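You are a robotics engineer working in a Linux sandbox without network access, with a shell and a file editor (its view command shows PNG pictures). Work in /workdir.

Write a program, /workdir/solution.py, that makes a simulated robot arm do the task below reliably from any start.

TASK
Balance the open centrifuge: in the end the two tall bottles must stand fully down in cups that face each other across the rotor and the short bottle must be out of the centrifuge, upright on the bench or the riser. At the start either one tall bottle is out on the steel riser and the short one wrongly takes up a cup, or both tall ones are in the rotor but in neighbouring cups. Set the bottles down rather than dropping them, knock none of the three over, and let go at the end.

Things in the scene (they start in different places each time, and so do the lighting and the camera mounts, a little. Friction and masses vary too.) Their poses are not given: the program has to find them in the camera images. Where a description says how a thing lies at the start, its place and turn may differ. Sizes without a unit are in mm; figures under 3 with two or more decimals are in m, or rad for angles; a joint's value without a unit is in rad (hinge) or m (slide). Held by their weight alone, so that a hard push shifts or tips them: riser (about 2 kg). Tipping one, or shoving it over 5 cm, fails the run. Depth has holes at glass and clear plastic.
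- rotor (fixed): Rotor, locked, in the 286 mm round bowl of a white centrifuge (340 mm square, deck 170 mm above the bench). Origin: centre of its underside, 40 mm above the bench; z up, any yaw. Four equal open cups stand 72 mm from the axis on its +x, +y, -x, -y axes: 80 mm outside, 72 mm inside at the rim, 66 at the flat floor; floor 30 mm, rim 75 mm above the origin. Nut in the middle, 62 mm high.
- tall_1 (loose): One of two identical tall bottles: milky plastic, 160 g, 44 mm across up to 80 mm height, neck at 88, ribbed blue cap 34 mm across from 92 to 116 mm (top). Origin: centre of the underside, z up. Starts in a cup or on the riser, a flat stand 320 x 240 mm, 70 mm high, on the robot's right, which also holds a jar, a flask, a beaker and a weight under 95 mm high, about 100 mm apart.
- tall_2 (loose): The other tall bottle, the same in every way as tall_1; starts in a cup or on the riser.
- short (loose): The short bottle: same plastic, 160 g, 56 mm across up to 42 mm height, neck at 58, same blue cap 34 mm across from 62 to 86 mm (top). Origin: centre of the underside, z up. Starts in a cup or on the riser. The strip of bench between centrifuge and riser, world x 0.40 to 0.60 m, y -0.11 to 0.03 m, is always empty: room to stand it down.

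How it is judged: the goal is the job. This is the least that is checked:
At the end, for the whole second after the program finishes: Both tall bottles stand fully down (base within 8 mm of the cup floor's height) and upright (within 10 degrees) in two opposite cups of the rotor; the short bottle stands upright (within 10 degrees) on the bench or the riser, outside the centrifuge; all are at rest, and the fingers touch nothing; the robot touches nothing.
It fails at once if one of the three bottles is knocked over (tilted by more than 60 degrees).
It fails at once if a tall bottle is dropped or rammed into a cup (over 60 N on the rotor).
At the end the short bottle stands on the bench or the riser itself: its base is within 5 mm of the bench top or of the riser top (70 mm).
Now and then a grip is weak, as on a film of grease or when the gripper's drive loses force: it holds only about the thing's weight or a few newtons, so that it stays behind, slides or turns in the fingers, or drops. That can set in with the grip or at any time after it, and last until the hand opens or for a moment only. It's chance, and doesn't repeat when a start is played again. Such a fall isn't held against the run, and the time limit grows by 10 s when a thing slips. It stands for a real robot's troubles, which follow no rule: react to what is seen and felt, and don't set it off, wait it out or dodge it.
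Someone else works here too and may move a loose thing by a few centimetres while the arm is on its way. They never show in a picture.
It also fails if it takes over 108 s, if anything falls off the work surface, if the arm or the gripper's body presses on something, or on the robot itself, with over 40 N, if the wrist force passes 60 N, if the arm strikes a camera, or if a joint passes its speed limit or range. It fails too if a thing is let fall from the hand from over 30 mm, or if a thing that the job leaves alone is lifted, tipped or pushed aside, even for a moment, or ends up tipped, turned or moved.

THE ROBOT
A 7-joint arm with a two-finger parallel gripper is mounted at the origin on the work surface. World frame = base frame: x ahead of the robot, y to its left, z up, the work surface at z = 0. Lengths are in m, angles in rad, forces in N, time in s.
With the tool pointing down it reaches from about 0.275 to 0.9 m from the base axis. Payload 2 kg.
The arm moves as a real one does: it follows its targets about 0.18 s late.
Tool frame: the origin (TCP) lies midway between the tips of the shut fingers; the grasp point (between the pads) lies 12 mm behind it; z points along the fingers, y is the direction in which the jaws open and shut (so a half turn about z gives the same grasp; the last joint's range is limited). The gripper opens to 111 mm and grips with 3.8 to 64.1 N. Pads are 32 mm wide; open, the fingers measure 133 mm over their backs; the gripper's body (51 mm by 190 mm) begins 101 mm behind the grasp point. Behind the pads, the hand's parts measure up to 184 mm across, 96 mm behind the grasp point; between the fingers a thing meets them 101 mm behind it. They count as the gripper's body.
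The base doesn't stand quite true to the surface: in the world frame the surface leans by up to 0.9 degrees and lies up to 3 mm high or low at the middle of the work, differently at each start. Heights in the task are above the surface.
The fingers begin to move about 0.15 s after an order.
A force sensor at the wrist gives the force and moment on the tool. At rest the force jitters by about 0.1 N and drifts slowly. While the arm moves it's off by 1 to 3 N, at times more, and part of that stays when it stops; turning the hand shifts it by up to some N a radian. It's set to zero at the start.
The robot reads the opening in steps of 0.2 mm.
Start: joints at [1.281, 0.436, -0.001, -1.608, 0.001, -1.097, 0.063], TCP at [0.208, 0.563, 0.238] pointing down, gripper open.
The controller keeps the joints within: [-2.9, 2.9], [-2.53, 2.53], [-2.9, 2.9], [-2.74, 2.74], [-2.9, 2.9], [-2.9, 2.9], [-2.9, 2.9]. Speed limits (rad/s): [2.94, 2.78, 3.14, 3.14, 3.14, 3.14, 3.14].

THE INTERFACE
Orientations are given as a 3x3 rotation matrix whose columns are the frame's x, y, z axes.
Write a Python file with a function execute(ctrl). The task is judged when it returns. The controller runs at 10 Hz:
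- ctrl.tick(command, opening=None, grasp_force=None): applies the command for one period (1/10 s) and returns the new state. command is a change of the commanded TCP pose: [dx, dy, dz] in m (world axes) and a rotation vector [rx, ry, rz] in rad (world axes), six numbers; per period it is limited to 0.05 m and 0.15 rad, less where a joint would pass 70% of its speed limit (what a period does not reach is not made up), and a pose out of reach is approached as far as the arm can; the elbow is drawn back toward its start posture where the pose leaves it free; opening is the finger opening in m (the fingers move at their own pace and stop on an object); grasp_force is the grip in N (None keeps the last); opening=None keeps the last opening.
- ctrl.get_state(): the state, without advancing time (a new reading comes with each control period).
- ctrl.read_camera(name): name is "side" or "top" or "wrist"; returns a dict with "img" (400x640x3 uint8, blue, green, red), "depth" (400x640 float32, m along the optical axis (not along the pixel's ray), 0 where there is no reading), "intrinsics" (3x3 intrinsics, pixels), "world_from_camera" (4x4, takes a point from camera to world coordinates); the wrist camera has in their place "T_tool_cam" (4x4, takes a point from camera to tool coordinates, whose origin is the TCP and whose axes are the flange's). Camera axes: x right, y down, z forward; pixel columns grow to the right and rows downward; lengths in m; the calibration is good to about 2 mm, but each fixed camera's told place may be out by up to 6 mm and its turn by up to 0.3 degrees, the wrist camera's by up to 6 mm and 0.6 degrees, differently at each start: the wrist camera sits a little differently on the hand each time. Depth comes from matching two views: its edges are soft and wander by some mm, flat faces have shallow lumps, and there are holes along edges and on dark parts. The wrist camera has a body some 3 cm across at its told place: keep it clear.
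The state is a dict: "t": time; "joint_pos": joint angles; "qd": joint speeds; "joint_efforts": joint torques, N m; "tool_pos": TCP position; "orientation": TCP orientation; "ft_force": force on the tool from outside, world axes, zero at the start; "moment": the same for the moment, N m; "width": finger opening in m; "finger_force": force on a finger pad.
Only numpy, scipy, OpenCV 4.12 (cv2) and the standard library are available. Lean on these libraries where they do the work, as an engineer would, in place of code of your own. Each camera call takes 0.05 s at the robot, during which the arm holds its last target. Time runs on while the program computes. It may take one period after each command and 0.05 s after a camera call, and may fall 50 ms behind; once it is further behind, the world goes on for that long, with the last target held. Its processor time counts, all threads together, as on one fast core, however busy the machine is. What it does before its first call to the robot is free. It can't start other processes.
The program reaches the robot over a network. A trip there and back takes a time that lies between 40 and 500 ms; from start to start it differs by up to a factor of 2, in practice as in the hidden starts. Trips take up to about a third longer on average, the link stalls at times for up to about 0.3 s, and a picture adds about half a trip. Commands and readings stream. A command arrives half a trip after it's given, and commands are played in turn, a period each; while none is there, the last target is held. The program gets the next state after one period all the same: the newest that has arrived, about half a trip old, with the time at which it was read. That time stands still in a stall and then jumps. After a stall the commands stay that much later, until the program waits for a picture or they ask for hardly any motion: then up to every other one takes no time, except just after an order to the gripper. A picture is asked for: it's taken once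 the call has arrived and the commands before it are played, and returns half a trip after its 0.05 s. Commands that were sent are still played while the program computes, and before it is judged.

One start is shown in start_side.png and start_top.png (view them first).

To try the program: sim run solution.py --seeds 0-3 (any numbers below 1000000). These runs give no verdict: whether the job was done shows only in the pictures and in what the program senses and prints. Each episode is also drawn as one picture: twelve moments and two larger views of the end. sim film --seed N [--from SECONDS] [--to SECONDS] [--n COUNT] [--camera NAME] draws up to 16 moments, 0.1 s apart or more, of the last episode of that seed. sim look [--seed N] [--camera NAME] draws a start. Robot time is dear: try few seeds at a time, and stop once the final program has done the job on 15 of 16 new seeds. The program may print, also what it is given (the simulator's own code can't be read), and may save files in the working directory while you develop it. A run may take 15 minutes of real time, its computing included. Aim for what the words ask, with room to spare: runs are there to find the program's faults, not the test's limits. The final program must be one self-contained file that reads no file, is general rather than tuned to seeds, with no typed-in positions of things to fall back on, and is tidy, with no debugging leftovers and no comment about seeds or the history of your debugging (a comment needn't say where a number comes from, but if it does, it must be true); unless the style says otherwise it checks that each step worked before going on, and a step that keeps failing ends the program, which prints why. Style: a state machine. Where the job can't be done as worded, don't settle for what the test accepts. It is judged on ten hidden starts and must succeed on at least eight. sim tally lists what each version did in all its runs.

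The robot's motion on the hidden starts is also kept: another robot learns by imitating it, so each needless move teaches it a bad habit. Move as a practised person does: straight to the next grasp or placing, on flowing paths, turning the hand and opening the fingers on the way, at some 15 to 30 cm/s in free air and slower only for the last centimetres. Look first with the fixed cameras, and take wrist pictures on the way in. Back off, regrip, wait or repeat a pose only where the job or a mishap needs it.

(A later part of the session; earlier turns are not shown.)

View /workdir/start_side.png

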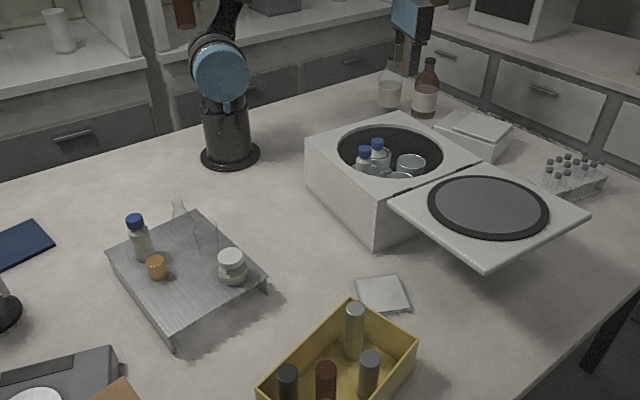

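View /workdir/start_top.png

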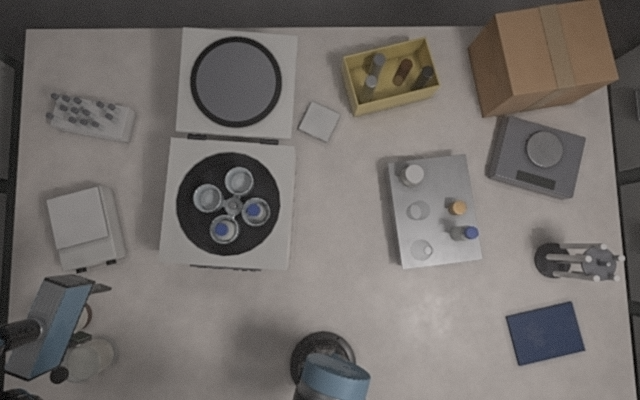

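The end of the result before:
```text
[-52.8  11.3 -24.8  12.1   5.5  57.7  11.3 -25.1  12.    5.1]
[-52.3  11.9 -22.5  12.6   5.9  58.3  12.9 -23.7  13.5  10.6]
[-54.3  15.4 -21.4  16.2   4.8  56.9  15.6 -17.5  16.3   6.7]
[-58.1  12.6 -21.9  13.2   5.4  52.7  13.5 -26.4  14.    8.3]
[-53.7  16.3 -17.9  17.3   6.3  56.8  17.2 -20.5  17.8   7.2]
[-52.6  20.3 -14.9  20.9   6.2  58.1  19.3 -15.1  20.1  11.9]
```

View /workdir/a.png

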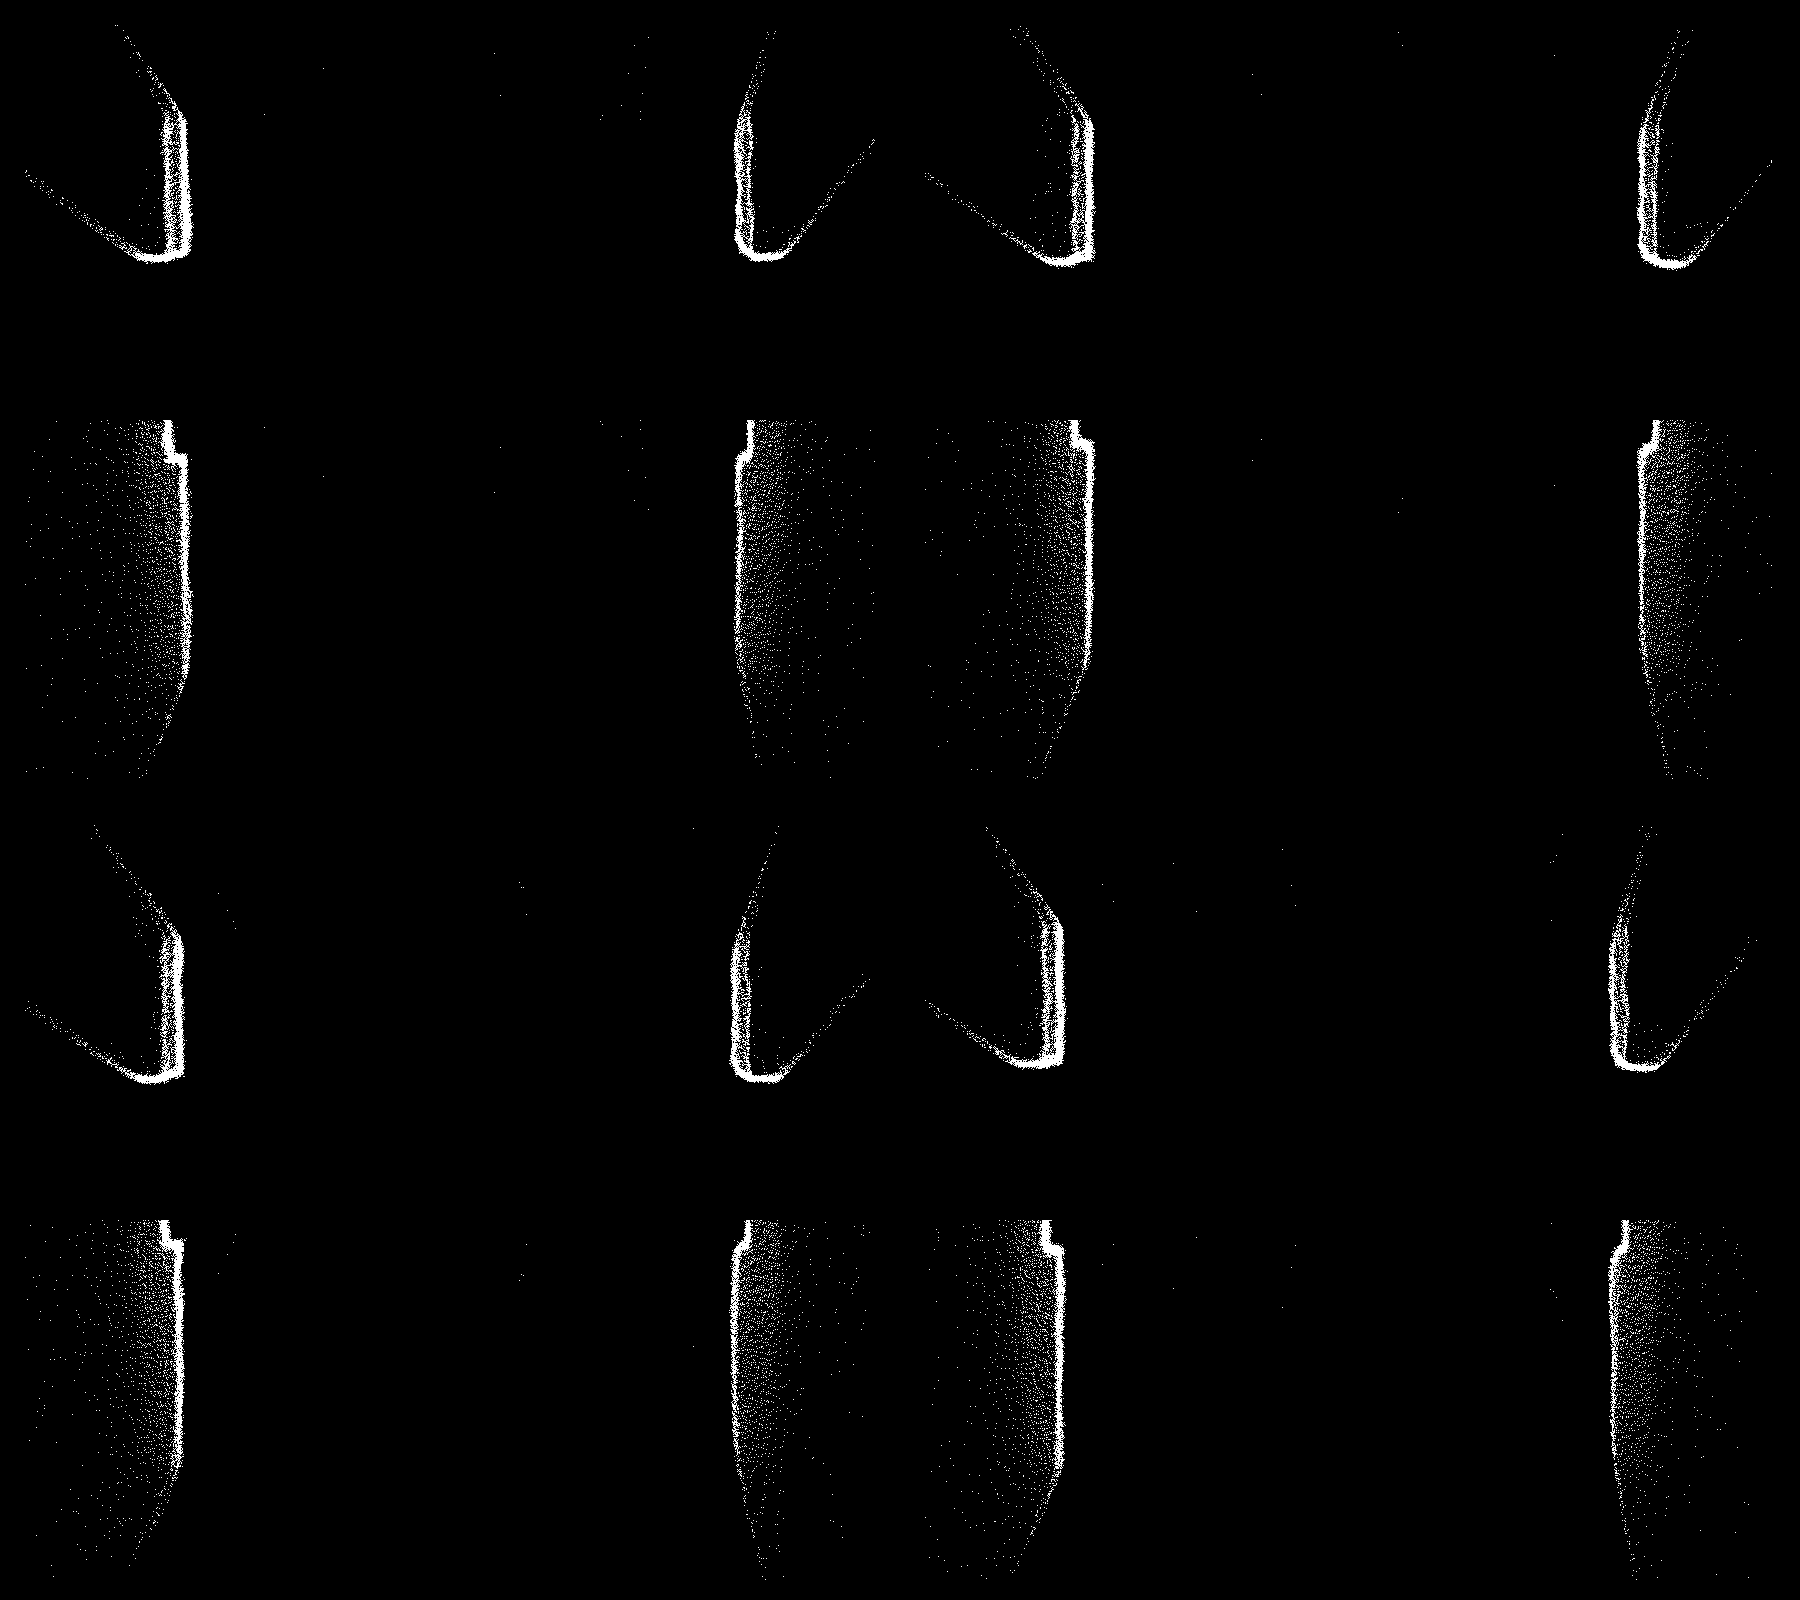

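```bash
cd /workdir; cat > base.py <<'E'
import cv2, numpy as np
from scipy.optimize import least_squares
from scipy.spatial.transform import Rotation, Slerp
cv2.setNumThreads(1)
DT=.1
class View:
    def __init__(s,shot,T):
        s.img,s.depth,s.K,s.T=shot['img'],shot['depth'],shot['intrinsics'],T
        v,u=np.mgrid[:400,:640].astype(np.float32);z=s.depth;K=s.K
        s.P=np.stack([(u-K[0,2])/K[0,0]*z,(v-K[1,2])/K[1,1]*z,z],-1)@T[:3,:3].T+T[:3,3]
        s.ok=z>0
    def project(s,p):
        c=(p-s.T[:3,3])@s.T[:3,:3]
        return (c[...,:2]/c[...,2:]*[s.K[0,0],s.K[1,1]]+s.K[:2,2]).astype(np.float32)
    def sample(s,im,p):
        return cv2.remap(im,s.project(p),None,cv2.INTER_LINEAR)
def bench(v):
    p=v.P[::4,::4][v.ok[::4,::4]];p=p[(abs(p[:,2])<.03)&(np.hypot(p[:,0],p[:,1])<.9)]
    A=np.c_[p[:,:2],np.ones(len(p))];m=np.ones(len(p),bool)
    for t in(.012,.006,.004,.004):
        c=np.linalg.lstsq(A[m],p[m,2],rcond=None)[0];m=abs(A@c-p[:,2])<t
    return c
def lift(pl,xy,h): return np.concatenate([xy,(xy@pl[:2]+pl[2]+h)[...,None]],-1)
def cups(c,yaw):
    a=yaw+np.arange(4)*np.pi/2;return c+.072*np.c_[np.cos(a),np.sin(a)]
def rotor(v,pl):
    h=(v.P[...,2]-v.P[...,:2]@pl[:2]-pl[2])
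    g=np.stack(np.meshgrid(np.arange(.1,1,.003),np.arange(-.7,.7,.003),indexing='ij'),-1)
    deck=v.sample((v.ok&(abs(h-.17)<.012)).astype(np.float32),lift(pl,g,.17))
    r=np.hypot(*np.mgrid[-56:57,-56:57])*.003
    ring=(r>.143)&(r<.165);hole=(r<.143)&(r>.121)
    k=(ring/ring.sum()-hole/hole.sum()).astype(np.float32)
    sc=cv2.filter2D(deck,-1,k);i=np.unravel_index(sc.argmax(),sc.shape);c=g[i]
    gray=cv2.cvtColor(v.img,cv2.COLOR_BGR2GRAY).astype(np.float32)
    a=np.linspace(0,2*np.pi,36,endpoint=False);circ=np.c_[np.cos(a),np.sin(a)]
    yaws=np.radians(np.arange(90));C=np.array([cups(c,y) for y in yaws])
    rg=lambda r:v.sample(gray,lift(pl,(C[:,:,None]+r*circ).reshape(90,-1,2),.115)).mean(1)
    s=rg(.036)-rg(.046)
    return c,yaws[s.argmax()],sc.max(),s.max()
def caps(v,pl):
    hsv=cv2.cvtColor(v.img,cv2.COLOR_BGR2HSV)
    m=cv2.inRange(hsv,(103,70,30),(128,255,255));k,l,st,ce=cv2.connectedComponentsWithStats(m);o=[]
    for i in range(1,k):
        if st[i,4]<30:continue
        q=v.P[(l==i)&v.ok]
        if len(q)<10:continue
        h=q[:,2]-q[:,:2]@pl[:2]-pl[2];t=np.percentile(h,80)
        if .1<t<.2 and st[i,4]<6000: o.append(np.r_[np.median(q[h>t-.005,:2],0),t,st[i,4]])
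    return o
E
cat > probe.py <<'E'
import sys;sys.path.insert(0,'/workdir')
from base import *
import pickle,time
def execute(ctrl):
    log=[];shots=[]
    s=ctrl.get_state();cmd=s['tool_pos'].copy()
    def tick(p,**k):
        nonlocal cmd
        s=ctrl.tick(np.r_[p-cmd,0,0,0],**k);cmd=p.copy();log.append((cmd,s));return s
    def move(p,T,**k):
        a=cmd.copy();n=int(T*10)
        for i in range(1,n+1):
            u=i/n;tick(a+(p-a)*(3*u*u-2*u**3),**k)
    def shot(n):
        c=ctrl.read_camera(n);s=ctrl.get_state();shots.append((n,c,s));log.append((None,s));return c,s
    c,_=shot('top');v=View(c,c['world_from_camera']);pl=bench(v);rc,yaw,a,b=rotor(v,pl);cs=caps(v,pl);print(rc,yaw,a,b,cs)
    ins=[c for c in cs if np.linalg.norm(c[:2]-rc)<.12];c=min(ins,key=lambda c:c[2])
    top=lift(pl,c[:2],c[2])
    move(top+[0,0,.075 if c[2]<.17 else .045],2.2,opening=.075)
    shot('wrist');shot('wrist');w,s=shot('wrist')
    T=np.eye(4);T[:3,:3]=s['orientation'];T[:3,3]=s['tool_pos'];v=View(w,T@w['T_tool_cam'])
    c=min(caps(v,pl),key=lambda q:np.linalg.norm(q[:2]-c[:2]));top=lift(pl,c[:2],c[2]);print(c)
    move(top-[0,0,.021],1.2)
    for i in range(16):tick(cmd,opening=0,grasp_force=20)
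    g=cmd.copy();move(g+[0,0,.065],1.);shot('wrist');shot('wrist')
    move(g+[0,0,.004],1.)
    for i in range(16):tick(cmd-[0,0,.0005])
    for i in range(8):tick(cmd)
    for i in range(10):tick(cmd,opening=.07)
    move(g+[0,0,.09],1.);shot('wrist');shot('top')
    pickle.dump((log,shots),open(f'/workdir/data/p{time.time_ns()}.pkl','wb'))
E
cat > t.py <<'E'
from base import *
import pickle,glob
o=[]
for f in sorted(glob.glob('data/c*.pkl')):
    c=pickle.load(open(f,'rb'))['top'];v=View(c,c['world_from_camera']);pl=bench(v);r=rotor(v,pl);print(r,np.round(caps(v,pl),4))
E
python3 t.py && sim run probe.py --seeds 3-4
```

```text
(array([0.499, 0.191]), np.float64(0.24434609527920614), np.float32(0.8942433), np.float32(58.53398)) [[ 5.135e-01  1.200e-01  1.864e-01  1.230e+02]
 [ 4.630e-01 -3.828e-01  1.573e-01  1.250e+02]
 [ 4.292e-01  1.683e-01  1.871e-01  1.140e+02]]
(array([0.619, 0.233]), np.float64(1.3264502315156905), np.float32(0.89861023), np.float32(69.46138)) [[ 6.442e-01  3.014e-01  1.857e-01  1.690e+02]
 [ 5.619e-01 -3.552e-01  1.555e-01  1.250e+02]
 [ 5.521e-01  2.523e-01  1.828e-01  1.490e+02]]
(array([0.559, 0.314]), np.float64(0.8901179185171081), np.float32(0.8933134), np.float32(38.230682)) [[  0.6229   0.2806   0.1853  64.    ]
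 [  0.5779  -0.1907   0.1551 105.    ]
 [  0.5239   0.2567   0.1847 108.    ]]
(array([0.475, 0.194]), np.float64(1.0995574287564276), np.float32(0.9074133), np.float32(55.041973)) [[  0.6582  -0.181    0.1871 126.    ]
 [  0.5409   0.1635   0.1865 122.    ]
 [  0.5052   0.2623   0.1562 109.    ]]
(array([0.553, 0.383]), np.float64(0.9948376736367679), np.float32(0.9048188), np.float32(50.775154)) [[  0.637   -0.2281   0.1863 110.    ]
 [  0.6166   0.3433   0.1564 105.    ]
 [  0.5185   0.3272   0.1862 104.    ]]
(array([0.484, 0.35 ]), np.float64(0.20943951023931956), np.float32(0.8975052), np.float32(65.58673)) [[  0.5027   0.2838   0.1554 126.    ]
 [  0.4353  -0.1805   0.185  122.    ]
 [  0.4218   0.3308   0.1867 132.    ]]
seed 3: ran (16.42 s, 0.05 s of it while the program computed)
  peaks (forces smoothed over 0.04 s; joint_speed as a share of its limit): {'wrist_N': 36.14, 'joint_speed': 0.18}
  printed:
    [0.559 0.314] 0.8901179185171081 0.8933134 38.230682 [array([ 0.62294109,  0.28056308,  0.1852525 , 64.        ]), array([  0.57785983,  -0.19067241,   0.15505587, 105.        ]), array([  0.52394731,   0.2567258 ,   0.18467218, 108.        ])]
    [5.27163818e-01 2.63211227e-01 1.87370960e-01 2.58700000e+03]
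seed 4: ran (16.43 s, 0.06 s of it while the program computed)
  peaks (forces smoothed over 0.04 s; joint_speed as a share of its limit): {'wrist_N': 5.57, 'joint_speed': 0.17}
  printed:
    [0.553 0.383] 0.9948376736367679 0.9048188 50.775154 [array([  0.63703702,  -0.22813681,   0.18632538, 110.        ]), array([  0.61656828,   0.3433158 ,   0.15638454, 105.        ]), array([  0.51854481,   0.32718333,   0.18621278, 104.        ])]
    [6.21790414e-01 3.49086973e-01 1.59788575e-01 1.79200000e+03]
seed 3 drawn, picture: /workdir/pics/film_8_3.png
seed 4 drawn, picture: /workdir/pics/film_8_4.png
2 run
```

```bash
cd /workdir; cat > v4.py <<'E'
from base import *
import pickle,glob
np.set_printoptions(precision=1,suppress=True,linewidth=150)
rows=[]
for f in sorted(glob.glob('data/p*.pkl')):
    log,shots=pickle.load(open(f,'rb'));print(f)
    for c,s in log[18:]:
        print('%.2f'%s['t'],'SHOT' if c is None else c*1000,s['tool_pos']*1000,s['ft_force'],'%.1f %.1f'%(s['width']*1000,s['finger_force']))
    for k in(1,4):
        n,w,s=shots[k];T=np.eye(4);T[:3,:3]=s['orientation'];T[:3,3]=s['tool_pos'];v=View(w,T@w['T_tool_cam'])
        h=cv2.applyColorMap(np.clip((v.P[...,2]-.03)/.17*255,0,255).astype(np.uint8),cv2.COLORMAP_TURBO);h[~v.ok]=0
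        rows.append(np.hstack([v.img,h]))
cv2.imwrite('a.png',np.vstack(rows))
E
python3 v4.py
```

View /workdir/a.png

View /workdir/pics/film_8_3.png

```text
data/p1799218758743307192.pkl
2.16 [496.4 283.4 232.3] [419.5 358.  235.7] [-0.7 -0.4 -0.4] 75.0 0.0
2.26 [507.9 272.2 232.1] [439.4 338.9 235.2] [ 1.5 -0.1 -0.9] 75.0 0.0
2.36 [516.6 263.9 231.9] [457.8 320.7 234.8] [ 0.5  0.4 -1. ] 75.0 0.0
2.46 [522.  258.6 231.8] [474.7 304.2 234.3] [-0.6 -0.4  0.9] 75.0 0.0
2.56 [523.9 256.7 231.8] [489.5 289.4 234. ] [-0.5 -0.1 -0. ] 75.0 0.0
3.02 SHOT [522.4 258.1 232.2] [ 0.1 -0.6 -0.8] 75.0 0.0
3.47 SHOT [523.8 257.2 232.3] [-0.3 -0.3 -0.7] 75.0 0.0
3.91 SHOT [524.  256.8 232.2] [-0.4 -0.2 -0.7] 75.0 0.0
4.00 [524.  256.9 230.5] [524.  256.8 232.2] [-0.3 -0.1 -0.5] 75.0 0.0
4.11 [524.2 257.2 227.1] [524.  256.8 232.2] [-0.3 -0.2 -0.5] 75.0 0.0
4.21 [524.4 257.7 221.9] [524.1 256.8 232.2] [-0.4 -0.2 -0.6] 75.0 0.0
4.30 [524.8 258.4 215.4] [524.1 256.8 232.2] [-0.2 -0.2 -0.3] 75.0 0.0
4.40 [525.2 259.2 208. ] [524.4 257.1 231.6] [-0.3 -0.4  0.1] 75.0 0.0
4.49 [525.6 260.  200.2] [524.8 257.5 229.4] [-0.3  0.1  0.3] 75.0 0.0
4.61 [526.  260.8 192.3] [524.7 257.8 224. ] [0.1 0.  0. ] 75.0 0.0
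4.70 [526.3 261.5 184.9] [524.9 258.2 218.3] [0.  0.  0.4] 75.0 0.0
4.80 [526.7 262.2 178.4] [525.1 258.9 211.4] [-0.1  0.1 -1.3] 75.0 0.0
4.91 [526.9 262.7 173.2] [525.5 259.7 203.2] [-0.5  0.7 -1. ] 75.0 0.0
4.99 [527.1 263.1 169.8] [525.8 260.3 196.8] [-0.7 -0.2 -0.8] 75.0 0.0
5.10 [527.2 263.2 168.5] [526.2 261.2 188.8] [-0.1 -1.  -0.5] 75.0 0.0
5.20 [527.2 263.2 168.5] [526.5 261.9 182.1] [-0.4 -0.3 -0.8] 75.0 0.0
5.30 [527.2 263.2 168.5] [526.7 262.4 176.5] [ 0.2 -0.1 -1. ] 75.0 0.0
5.40 [527.2 263.2 168.5] [526.9 262.8 172.4] [ 0.  -0.1 -0.3] 75.0 0.0
5.49 [527.2 263.2 168.5] [527.1 263.  170.4] [ 0.2 -0.4 -0.8] 75.0 0.0
5.60 [527.2 263.2 168.5] [527.3 263.2 169.6] [ 0.2 -0.3 -0.4] 63.3 0.0
5.71 [527.2 263.2 168.5] [527.3 263.2 169.2] [-2.3 -0.   0.8] 34.2 0.1
5.81 [527.2 263.2 168.5] [527.5 263.4 169.2] [-0.9  0.   5.8] 33.6 20.0
5.91 [527.2 263.2 168.5] [527.5 263.5 169.1] [-2.2  0.1 10.3] 33.6 20.0
6.00 [527.2 263.2 168.5] [527.6 263.6 169.2] [-2.2 -0.1  8.6] 33.6 20.0
6.10 [527.2 263.2 168.5] [527.6 263.5 169.2] [-2.1 -0.1  9.1] 33.6 20.0
6.19 [527.2 263.2 168.5] [527.6 263.5 169.2] [-1.8  0.1  9.2] 33.6 20.0
6.31 [527.2 263.2 168.5] [527.6 263.5 169.2] [-1.9  0.   9.1] 33.6 20.0
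6.40 [527.2 263.2 168.5] [527.6 263.5 169.2] [-1.7  0.   8.9] 33.6 20.0
6.51 [527.2 263.2 168.5] [527.6 263.5 169.2] [-1.7  0.   9. ] 33.6 20.0
6.61 [527.2 263.2 168.5] [527.6 263.5 169.1] [-1.8  0.1  8.7] 33.6 20.0
6.71 [527.2 263.2 168.5] [527.6 263.4 169.2] [-1.6  0.1  8.6] 33.6 20.0
6.80 [527.2 263.2 170.4] [527.6 263.4 169.2] [-1.7 -0.1  8.7] 33.6 20.0
6.91 [527.2 263.2 175.3] [527.5 263.5 169.2] [-1.6  0.   8.7] 33.6 20.0
7.00 [527.2 263.2 182.6] [527.6 263.5 169.2] [-1.5  0.1  8.6] 33.6 20.0
7.11 [527.2 263.2 191.4] [527.6 263.5 169.2] [-0.7 -0.   3.6] 33.6 20.0
7.20 [527.2 263.2 201. ] [527.3 263.4 169.6] [ 0.7  0.2 -2.3] 33.6 20.0
7.31 [527.2 263.2 210.7] [525.8 262.5 172.8] [-0.7 -0.8 -3.6] 33.6 20.0
7.32 [527.2 263.2 219.5] [525.8 262.5 173.3] [-0.8 -0.4 -3.1] 33.6 20.0
7.49 [527.2 263.2 226.8] [527.  263.1 187.3] [ 0.5 -0.4 -2.3] 33.6 20.0
7.60 [527.2 263.2 231.7] [527.6 263.5 196.6] [-0.1 -0.4 -1.5] 33.6 20.0
7.71 [527.2 263.2 233.5] [527.3 263.3 203.4] [-0.2 -0.3 -2.4] 33.6 20.0
8.22 SHOT [527.4 263.3 233. ] [-0.2 -0.3 -2.5] 33.6 20.0
8.67 SHOT [527.2 263.2 233.7] [-0.1 -0.3 -2.5] 33.6 20.0
8.78 [527.2 263.2 231.8] [527.2 263.2 233.9] [-0.2  0.  -2.6] 33.6 20.0
8.88 [527.2 263.2 227.2] [527.3 263.2 233.9] [-0.2 -0.3 -2.6] 33.6 20.0
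8.97 [527.2 263.2 220.4] [527.3 263.3 234. ] [-0.3 -0.1 -2.4] 33.6 20.0
9.08 [527.2 263.2 212.1] [527.2 263.3 234. ] [-0.   0.  -2.6] 33.6 20.0
9.18 [527.2 263.2 203. ] [527.8 263.6 233.6] [ 0.1 -0.2 -1.7] 33.6 20.0
9.28 [527.2 263.2 194. ] [528.1 263.7 230.4] [-0.6 -0.5 -2. ] 33.6 20.0
9.38 [527.2 263.2 185.7] [527.7 263.4 223.8] [-1.  -0.  -1.9] 33.6 20.0
9.48 [527.2 263.2 178.9] [527.4 263.2 214.7] [-0.  -0.9 -1.5] 33.6 20.0
9.57 [527.2 263.2 174.2] [527.3 263.  206.7] [ 0.  -0.7 -1.7] 33.6 20.0
9.68 [527.2 263.2 172.5] [527.4 263.  198.2] [-0.3 -0.8 -1.9] 33.6 20.0
9.78 [527.2 263.2 172. ] [527.4 263.  190.1] [-0.2  0.1 -2. ] 33.6 20.0
9.88 [527.2 263.2 171.5] [527.2 263.  182.4] [ 0.4 -0.5 -2. ] 33.6 20.0
9.98 [527.2 263.2 171. ] [527.1 263.1 177.2] [-0.1 -0.6 -3. ] 33.6 20.0
10.08 [527.2 263.2 170.5] [527.2 263.1 174.4] [-0.   0.2 -2.9] 33.6 20.0
10.18 [527.2 263.2 170. ] [527.3 263.2 173.3] [-0.1 -0.2 -2.2] 33.6 20.0
10.28 [527.2 263.2 169.5] [527.4 263.4 172.8] [ 0.2 -0.6 -2.4] 33.6 20.0
10.37 [527.2 263.2 169. ] [527.4 263.4 172.3] [-0.6 -0.2 -2.6] 33.6 20.0
10.47 [527.2 263.2 168.5] [527.3 263.4 171.5] [-0.6 -0.3 -2.6] 33.6 20.0
10.57 [527.2 263.2 168. ] [527.2 263.5 170.8] [-0.4  0.  -2.4] 33.6 20.0
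10.68 [527.2 263.2 167.5] [527.1 263.5 170.2] [-0.3 -0.2 -2.6] 33.6 20.0
10.78 [527.2 263.2 167. ] [527.2 263.4 169.7] [-0.3 -0.1 -2.5] 33.6 20.0
10.88 [527.2 263.2 166.5] [527.2 263.4 169.3] [-0.9 -0.2  1.1] 33.6 20.0
10.97 [527.2 263.2 166. ] [527.3 263.4 169.2] [-1.6  0.1  5. ] 33.6 20.0
11.08 [527.2 263.2 165.5] [527.4 263.6 169.2] [-2.6  0.3  9.4] 33.6 20.0
11.18 [527.2 263.2 165. ] [527.4 263.7 169.1] [-3.7  0.2 13.1] 33.6 20.0
11.28 [527.2 263.2 164.5] [527.5 263.7 169.1] [-4.6  0.1 16.9] 33.6 20.0
11.38 [527.2 263.2 164.5] [527.6 263.8 169.1] [-5.7  0.1 21.2] 33.6 20.0
11.48 [527.2 263.2 164.5] [527.7 263.9 169.1] [-6.9 -0.1 24.9] 33.6 20.0
11.58 [527.2 263.2 164.5] [527.7 263.9 169.1] [-7.8 -0.1 28.9] 33.6 20.0
11.68 [527.2 263.2 164.5] [527.8 264.  169. ] [-8.3 -0.3 31.1] 33.6 20.0
11.78 [527.2 263.2 164.5] [527.8 264.  169.1] [-8.7 -0.4 32.2] 33.6 20.0
11.88 [527.2 263.2 164.5] [527.8 264.  169. ] [-8.7 -0.3 33.4] 33.6 20.0
11.97 [527.2 263.2 164.5] [527.9 264.  169. ] [-8.9 -0.3 33.8] 33.6 20.0
12.07 [527.2 263.2 164.5] [528.2 264.  169. ] [-7.7 -0.6 31.9] 33.6 20.0
12.18 [527.2 263.2 164.5] [528.2 264.  169. ] [-7.9 -0.4 33.1] 33.6 20.1
12.28 [527.2 263.2 164.5] [528.2 264.  169. ] [-8.2 -0.4 33.6] 33.6 20.1
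12.38 [527.2 263.2 164.5] [528.3 264.1 169. ] [-8.5 -0.5 34.1] 33.6 20.1
12.48 [527.2 263.2 164.5] [528.3 264.  169. ] [-8.5 -0.4 34.6] 33.6 20.1
12.57 [527.2 263.2 164.5] [528.7 264.2 166.9] [ 0.2  0.1 -1.7] 45.2 0.0
12.68 [527.2 263.2 164.5] [527.4 263.4 164.9] [-0.1 -0.3 -0.9] 65.9 0.0
12.78 [527.2 263.2 164.5] [527.4 263.3 164.5] [-0.1 -0.5 -0.5] 69.5 0.0
12.88 [527.2 263.2 164.5] [527.4 263.2 164.5] [-0.2 -0.3 -0.5] 69.9 0.0
12.98 [527.2 263.2 164.5] [527.2 263.2 164.5] [-0.1 -0.3 -0.6] 69.9 0.0
13.07 [527.2 263.2 164.5] [527.2 263.2 164.5] [-0.4 -0.4 -0.7] 69.9 0.0
13.18 [527.2 263.2 167.2] [527.2 263.2 164.5] [-0.1 -0.3 -0.6] 69.9 0.0
13.28 [527.2 263.2 174.3] [527.1 263.2 164.5] [-0.2 -0.5 -0.5] 69.9 0.0
13.38 [527.2 263.2 184.8] [527.1 263.2 164.5] [-0.2 -0.3 -0.5] 69.9 0.0
13.48 [527.2 263.2 197.6] [526.9 263.  164.7] [ 0.2 -0.3 -0.6] 69.9 0.0
13.57 [527.2 263.2 211.5] [526.3 262.7 166. ] [-0.6 -0.2 -1.7] 69.9 0.0
13.68 [527.2 263.2 225.4] [526.5 262.8 171.5] [-0.3 -0.4 -1.1] 69.9 0.0
13.78 [527.2 263.2 238.2] [526.9 263.  180.4] [-0.1 -0.9  0.3] 69.9 0.0
13.88 [527.2 263.2 248.8] [527.3 263.3 193.2] [-0.5 -1.  -0.4] 69.9 0.0
13.97 [527.2 263.2 255.9] [527.5 263.4 205.3] [-0.8  0.5 -1. ] 69.9 0.0
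14.07 [527.2 263.2 258.5] [527.6 263.5 218.9] [-1.9  0.3  0.3] 69.9 0.0
14.53 SHOT [527.4 263.3 257.1] [-0.2  0.4 -0.4] 69.9 0.0
14.98 SHOT [527.2 263.2 258.7] [-0.6 -0.  -0.6] 69.9 0.0
data/p1799218762572785741.pkl
2.17 [580.9 362.4 228.1] [484.4 414.  232.5] [-0.2 -0.2  0.5] 75.0 0.0
2.26 [595.8 354.4 227.7] [507.5 401.4 231.7] [ 0.4 -0.6 -0.8] 75.0 0.0
2.37 [607.  348.4 227.4] [533.3 387.3 230.9] [ 0.9 -0.5 -0.5] 75.0 0.0
2.47 [614.1 344.6 227.2] [554.9 375.4 230.2] [ 0.8 -0.7  0.3] 75.0 0.0
2.56 [616.6 343.3 227.1] [572.5 365.7 229.6] [ 0.6 -0.7 -0.4] 75.0 0.0
3.01 SHOT [614.7 344.6 227.3] [ 0.5  0.2 -0.3] 75.0 0.0
3.43 SHOT [616.4 344.2 227.6] [ 0.9 -0.1 -0. ] 75.0 0.0
3.88 SHOT [616.8 343.7 227.5] [0.5 0.3 0. ] 75.0 0.0
3.97 [616.7 343.4 225.3] [616.8 343.7 227.4] [0.7 0.3 0.1] 75.0 0.0
3.97 [617.  343.7 220.3] [616.8 343.7 227.4] [0.7 0.3 0.1] 75.0 0.0
4.18 [617.4 344.2 212.6] [616.8 343.7 227.4] [0.6 0.3 0.3] 75.0 0.0
4.28 [617.9 344.8 203.1] [616.8 343.7 227.4] [0.8 0.2 0.1] 75.0 0.0
4.38 [618.5 345.5 192.3] [616.8 343.7 227.4] [0.5 0.3 0.1] 75.0 0.0
4.47 [619.2 346.2 180.8] [616.8 343.7 227.2] [0.3 0.2 0.2] 75.0 0.0
4.58 [619.8 346.9 169.3] [617.6 344.3 225. ] [0.4 0.9 0. ] 75.0 0.0
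4.68 [620.4 347.6 158.5] [617.7 344.5 219.6] [ 0.9 -0.2 -0.3] 75.0 0.0
4.78 [621.  348.2 148.9] [617.9 344.8 211.8] [ 0.3 -0.7  1.4] 75.0 0.0
4.88 [621.4 348.7 141.3] [618.3 345.3 202.1] [0.6 0.6 0.5] 75.0 0.0
4.97 [621.7 349.  136.3] [618.8 345.8 193.2] [-0.5  0.5 -0.1] 75.0 0.0
5.08 [621.8 349.1 134.4] [619.3 346.5 181.1] [-0.   1.4 -0.2] 75.0 0.0
5.18 [621.8 349.1 134.4] [620.  347.3 169.1] [ 0.6  0.3 -0.2] 75.0 0.0
5.28 [621.8 349.1 134.4] [620.5 347.9 159.5] [ 0.4 -0.   0.3] 75.0 0.0
5.38 [621.8 349.1 134.4] [621.  348.4 150.2] [-0.5  0.8  0.1] 75.0 0.0
5.48 [621.8 349.1 134.4] [621.4 348.9 142.4] [ 0.8 -0.2 -0.7] 75.0 0.0
5.58 [621.8 349.1 134.4] [621.6 349.2 137.8] [ 0.7  0.8 -0.1] 75.0 0.0
5.68 [621.8 349.1 134.4] [621.9 349.3 135.9] [ 0.3  0.4 -0.2] 73.0 0.0
5.78 [621.8 349.1 134.4] [622.1 349.5 135.5] [ 0.3  0.4 -0.1] 50.5 0.0
5.88 [621.8 349.1 134.4] [622.2 349.7 135.3] [0.  0.6 0.3] 33.6 20.0
5.98 [621.8 349.1 134.4] [622.3 349.8 135.2] [-1.2  0.2  5. ] 33.6 20.0
6.08 [621.8 349.1 134.4] [622.3 349.8 135. ] [0.6 0.7 3. ] 33.6 20.0
6.18 [621.8 349.1 134.4] [622.3 349.6 134.8] [0.7 0.6 2.7] 33.6 20.0
6.28 [621.8 349.1 134.4] [622.2 349.5 134.6] [0.5 0.4 2.8] 33.6 20.0
6.38 [621.8 349.1 134.4] [622.2 349.4 134.4] [0.8 0.2 2.9] 33.6 20.0
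6.48 [621.8 349.1 134.4] [622.1 349.3 134.2] [0.9 0.3 2.6] 33.6 20.0
6.58 [621.8 349.1 134.4] [622.  349.3 134.2] [1.  0.3 1.3] 33.6 20.0
6.68 [621.8 349.1 134.4] [621.8 349.3 134.3] [ 0.6 -0.   0.5] 33.6 20.0
6.78 [621.8 349.1 136.3] [621.7 349.3 134.3] [ 0.6 -0.1 -0.3] 33.6 20.0
6.88 [621.8 349.1 141.2] [621.6 349.3 134.2] [ 0.7 -0.2 -0.9] 33.6 20.0
6.98 [621.8 349.1 148.5] [621.6 349.4 134.3] [ 0.5 -0.3 -1.3] 33.6 20.0
7.08 [621.8 349.1 157.3] [621.6 349.4 134.4] [ 0.5 -0.2 -1.9] 33.6 20.0
7.17 [621.8 349.1 166.9] [621.7 349.4 134.5] [ 0.5 -0.1 -1.8] 33.6 20.0
7.28 [621.8 349.1 176.6] [621.9 349.5 134.9] [ 0.7  0.  -1.8] 33.6 20.0
7.38 [621.8 349.1 185.4] [621.1 349.  137. ] [ 0.2 -0.  -2.6] 33.6 20.0
7.48 [621.8 349.1 192.7] [621.3 349.1 142.2] [-0.2 -0.1 -2.2] 33.6 20.0
7.58 [621.8 349.1 197.6] [621.8 349.4 149.8] [-0.1  0.1 -2.4] 33.6 20.0
7.68 [621.8 349.1 199.4] [622.1 349.5 158.8] [ 0.7  0.2 -1.9] 33.6 20.0
8.29 SHOT [622.1 349.5 198.7] [ 0.4  0.5 -1.7] 33.6 20.0
8.71 SHOT [621.9 349.4 199.5] [ 0.4  0.3 -2. ] 33.6 20.0
8.81 [621.8 349.1 197.7] [622.  349.5 199.7] [ 0.3  0.1 -2.1] 33.6 20.0
8.92 [621.8 349.1 193.1] [622.  349.5 199.7] [ 0.4  0.3 -2.1] 33.6 20.0
9.01 [621.8 349.1 186.3] [622.  349.5 199.7] [ 0.3 -0.1 -2.2] 33.6 20.0
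9.12 [621.8 349.1 178. ] [622.  349.5 199.8] [ 0.4 -0.1 -1.9] 33.6 20.0
9.22 [621.8 349.1 168.9] [622.6 349.8 199.3] [ 0.6  0.3 -1.1] 33.6 20.0
9.32 [621.8 349.1 159.9] [622.8 349.9 195.9] [ 0.4  0.3 -1.5] 33.6 20.0
9.42 [621.8 349.1 151.6] [622.4 349.8 189.1] [ 0.2  0.8 -1.8] 33.6 20.0
9.52 [621.8 349.1 144.8] [622.1 349.7 180.5] [ 1.1 -0.3 -1.7] 33.6 20.0
9.61 [621.8 349.1 140.2] [621.9 349.8 172.2] [ 0.8 -0.5 -2.2] 33.6 20.0
9.71 [621.8 349.1 138.4] [621.8 349.9 163.2] [ 0.2  0.  -1.1] 33.6 20.0
9.81 [621.8 349.1 137.9] [622.  349.3 155.1] [ 0.9 -0.6 -1.8] 33.6 20.0
9.92 [621.8 349.1 137.4] [622.1 349.  147.5] [ 0.  -0.3 -1.8] 33.6 20.0
10.02 [621.8 349.1 136.9] [621.9 349.1 142.6] [-0.  -0.2 -2.6] 33.6 20.0
10.12 [621.8 349.1 136.4] [621.9 349.3 140. ] [ 0.1  0.2 -2.5] 33.6 20.0
10.22 [621.8 349.1 135.9] [622.1 349.4 139.1] [ 0.3  0.5 -1.7] 33.6 20.0
10.32 [621.8 349.1 135.4] [622.2 349.5 138.6] [ 0.1  0.2 -2. ] 33.6 20.0
10.42 [621.8 349.1 134.9] [622.3 349.4 138. ] [-0.3  0.4 -1.9] 33.6 20.0
10.52 [621.8 349.1 134.4] [622.2 349.4 137.3] [-0.3  0.4 -1.8] 33.6 20.0
10.61 [621.8 349.1 133.9] [622.1 349.3 136.7] [-0.1  0.6 -1.7] 33.6 20.0
10.72 [621.8 349.1 133.4] [622.1 349.3 136. ] [-0.   0.1 -2. ] 33.6 20.0
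10.82 [621.8 349.1 132.9] [621.9 349.6 135.5] [ 0.   0.1 -2.1] 33.6 20.0
10.92 [621.8 349.1 132.4] [621.8 349.8 134.9] [ 0.1  0.6 -2. ] 33.6 20.0
11.02 [621.8 349.1 131.9] [621.9 349.7 134.5] [0.3 0.9 0.1] 33.6 20.0
11.12 [621.8 349.1 131.4] [622.2 349.7 134.3] [-0.1  0.6  1.5] 33.6 20.0
11.22 [621.8 349.1 130.9] [622.3 349.7 134.1] [-0.5  0.5  3.2] 33.6 20.0
11.32 [621.8 349.1 130.4] [622.3 349.7 133.5] [-0.6  0.8  2.8] 33.6 20.0
11.42 [621.8 349.1 130.4] [622.2 349.6 132.8] [-0.6  0.9  2.9] 33.6 20.0
11.52 [621.8 349.1 130.4] [622.2 349.5 132.1] [-0.1  0.9  2.7] 33.6 20.0
11.61 [621.8 349.1 130.4] [622.1 349.5 131.6] [-0.1  0.6  2.7] 33.6 20.0
11.72 [621.8 349.1 130.4] [622.1 349.4 131. ] [0.4 0.7 2.5] 33.6 20.0
11.82 [621.8 349.1 130.4] [622.1 349.4 130.9] [0.5 0.4 2.6] 33.6 20.0
11.92 [621.8 349.1 130.4] [622.1 349.4 130.8] [0.4 0.4 2.8] 33.6 20.0
12.02 [621.8 349.1 130.4] [622.1 349.4 130.8] [0.6 0.4 2.9] 33.6 20.0
12.11 [621.8 349.1 130.4] [622.1 349.4 130.8] [0.6 0.3 2.6] 33.6 20.0
12.21 [621.8 349.1 130.4] [622.1 349.4 130.7] [0.6 0.4 2.7] 33.6 20.0
12.32 [621.8 349.1 130.4] [622.1 349.4 130.7] [0.7 0.4 2.8] 33.6 20.0
12.42 [621.8 349.1 130.4] [622.1 349.4 130.7] [0.9 0.3 2.6] 33.6 20.0
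12.52 [621.8 349.1 130.4] [622.1 349.4 130.7] [1.  0.3 2.6] 33.6 20.0
12.62 [621.8 349.1 130.4] [621.7 349.4 130.4] [0.4 0.6 0. ] 47.2 0.0
12.72 [621.8 349.1 130.4] [621.6 349.4 130.3] [0.3 0.5 0.3] 66.5 0.0
12.82 [621.8 349.1 130.4] [621.5 349.4 130.3] [0.5 0.5 0.2] 69.5 0.0
12.92 [621.8 349.1 130.4] [621.6 349.4 130.3] [0.2 0.3 0.3] 69.9 0.0
13.02 [621.8 349.1 130.4] [621.6 349.4 130.3] [0.3 0.6 0.3] 69.9 0.0
13.12 [621.8 349.1 130.4] [621.7 349.3 130.3] [0.4 0.3 0.3] 69.9 0.0
13.21 [621.8 349.1 133.1] [621.7 349.3 130.3] [0.5 0.5 0.3] 69.9 0.0
13.32 [621.8 349.1 140.2] [621.7 349.3 130.3] [0.4 0.6 0.6] 69.9 0.0
13.42 [621.8 349.1 150.8] [621.7 349.3 130.3] [0.3 0.6 0.3] 69.9 0.0
13.52 [621.8 349.1 163.5] [621.9 349.4 130.5] [0.5 0.3 0.2] 69.9 0.0
13.62 [621.8 349.1 177.4] [621.6 349.3 132.2] [-0.   0.8 -0.6] 69.9 0.0
13.72 [621.8 349.1 191.4] [621.6 349.2 137.9] [-0.   0.2 -0.8] 69.9 0.0
13.81 [621.8 349.1 204.1] [621.9 349.3 146.8] [ 0.7 -0.5 -0.7] 69.9 0.0
13.91 [621.8 349.1 214.7] [622.2 349.5 159. ] [ 0.5  0.5 -0.8] 69.9 0.0
14.02 [621.8 349.1 221.8] [622.5 349.6 173.6] [-0.5  0.4  1.2] 69.9 0.0
14.12 [621.8 349.1 224.4] [622.5 349.6 187.1] [ 1.2  1.  -0.4] 69.9 0.0
14.57 SHOT [622.1 349.6 223.1] [0.3 0.  0.5] 69.9 0.0
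15.01 SHOT [621.9 349.5 224.5] [ 0.4 -0.1  0.1] 69.9 0.0
```

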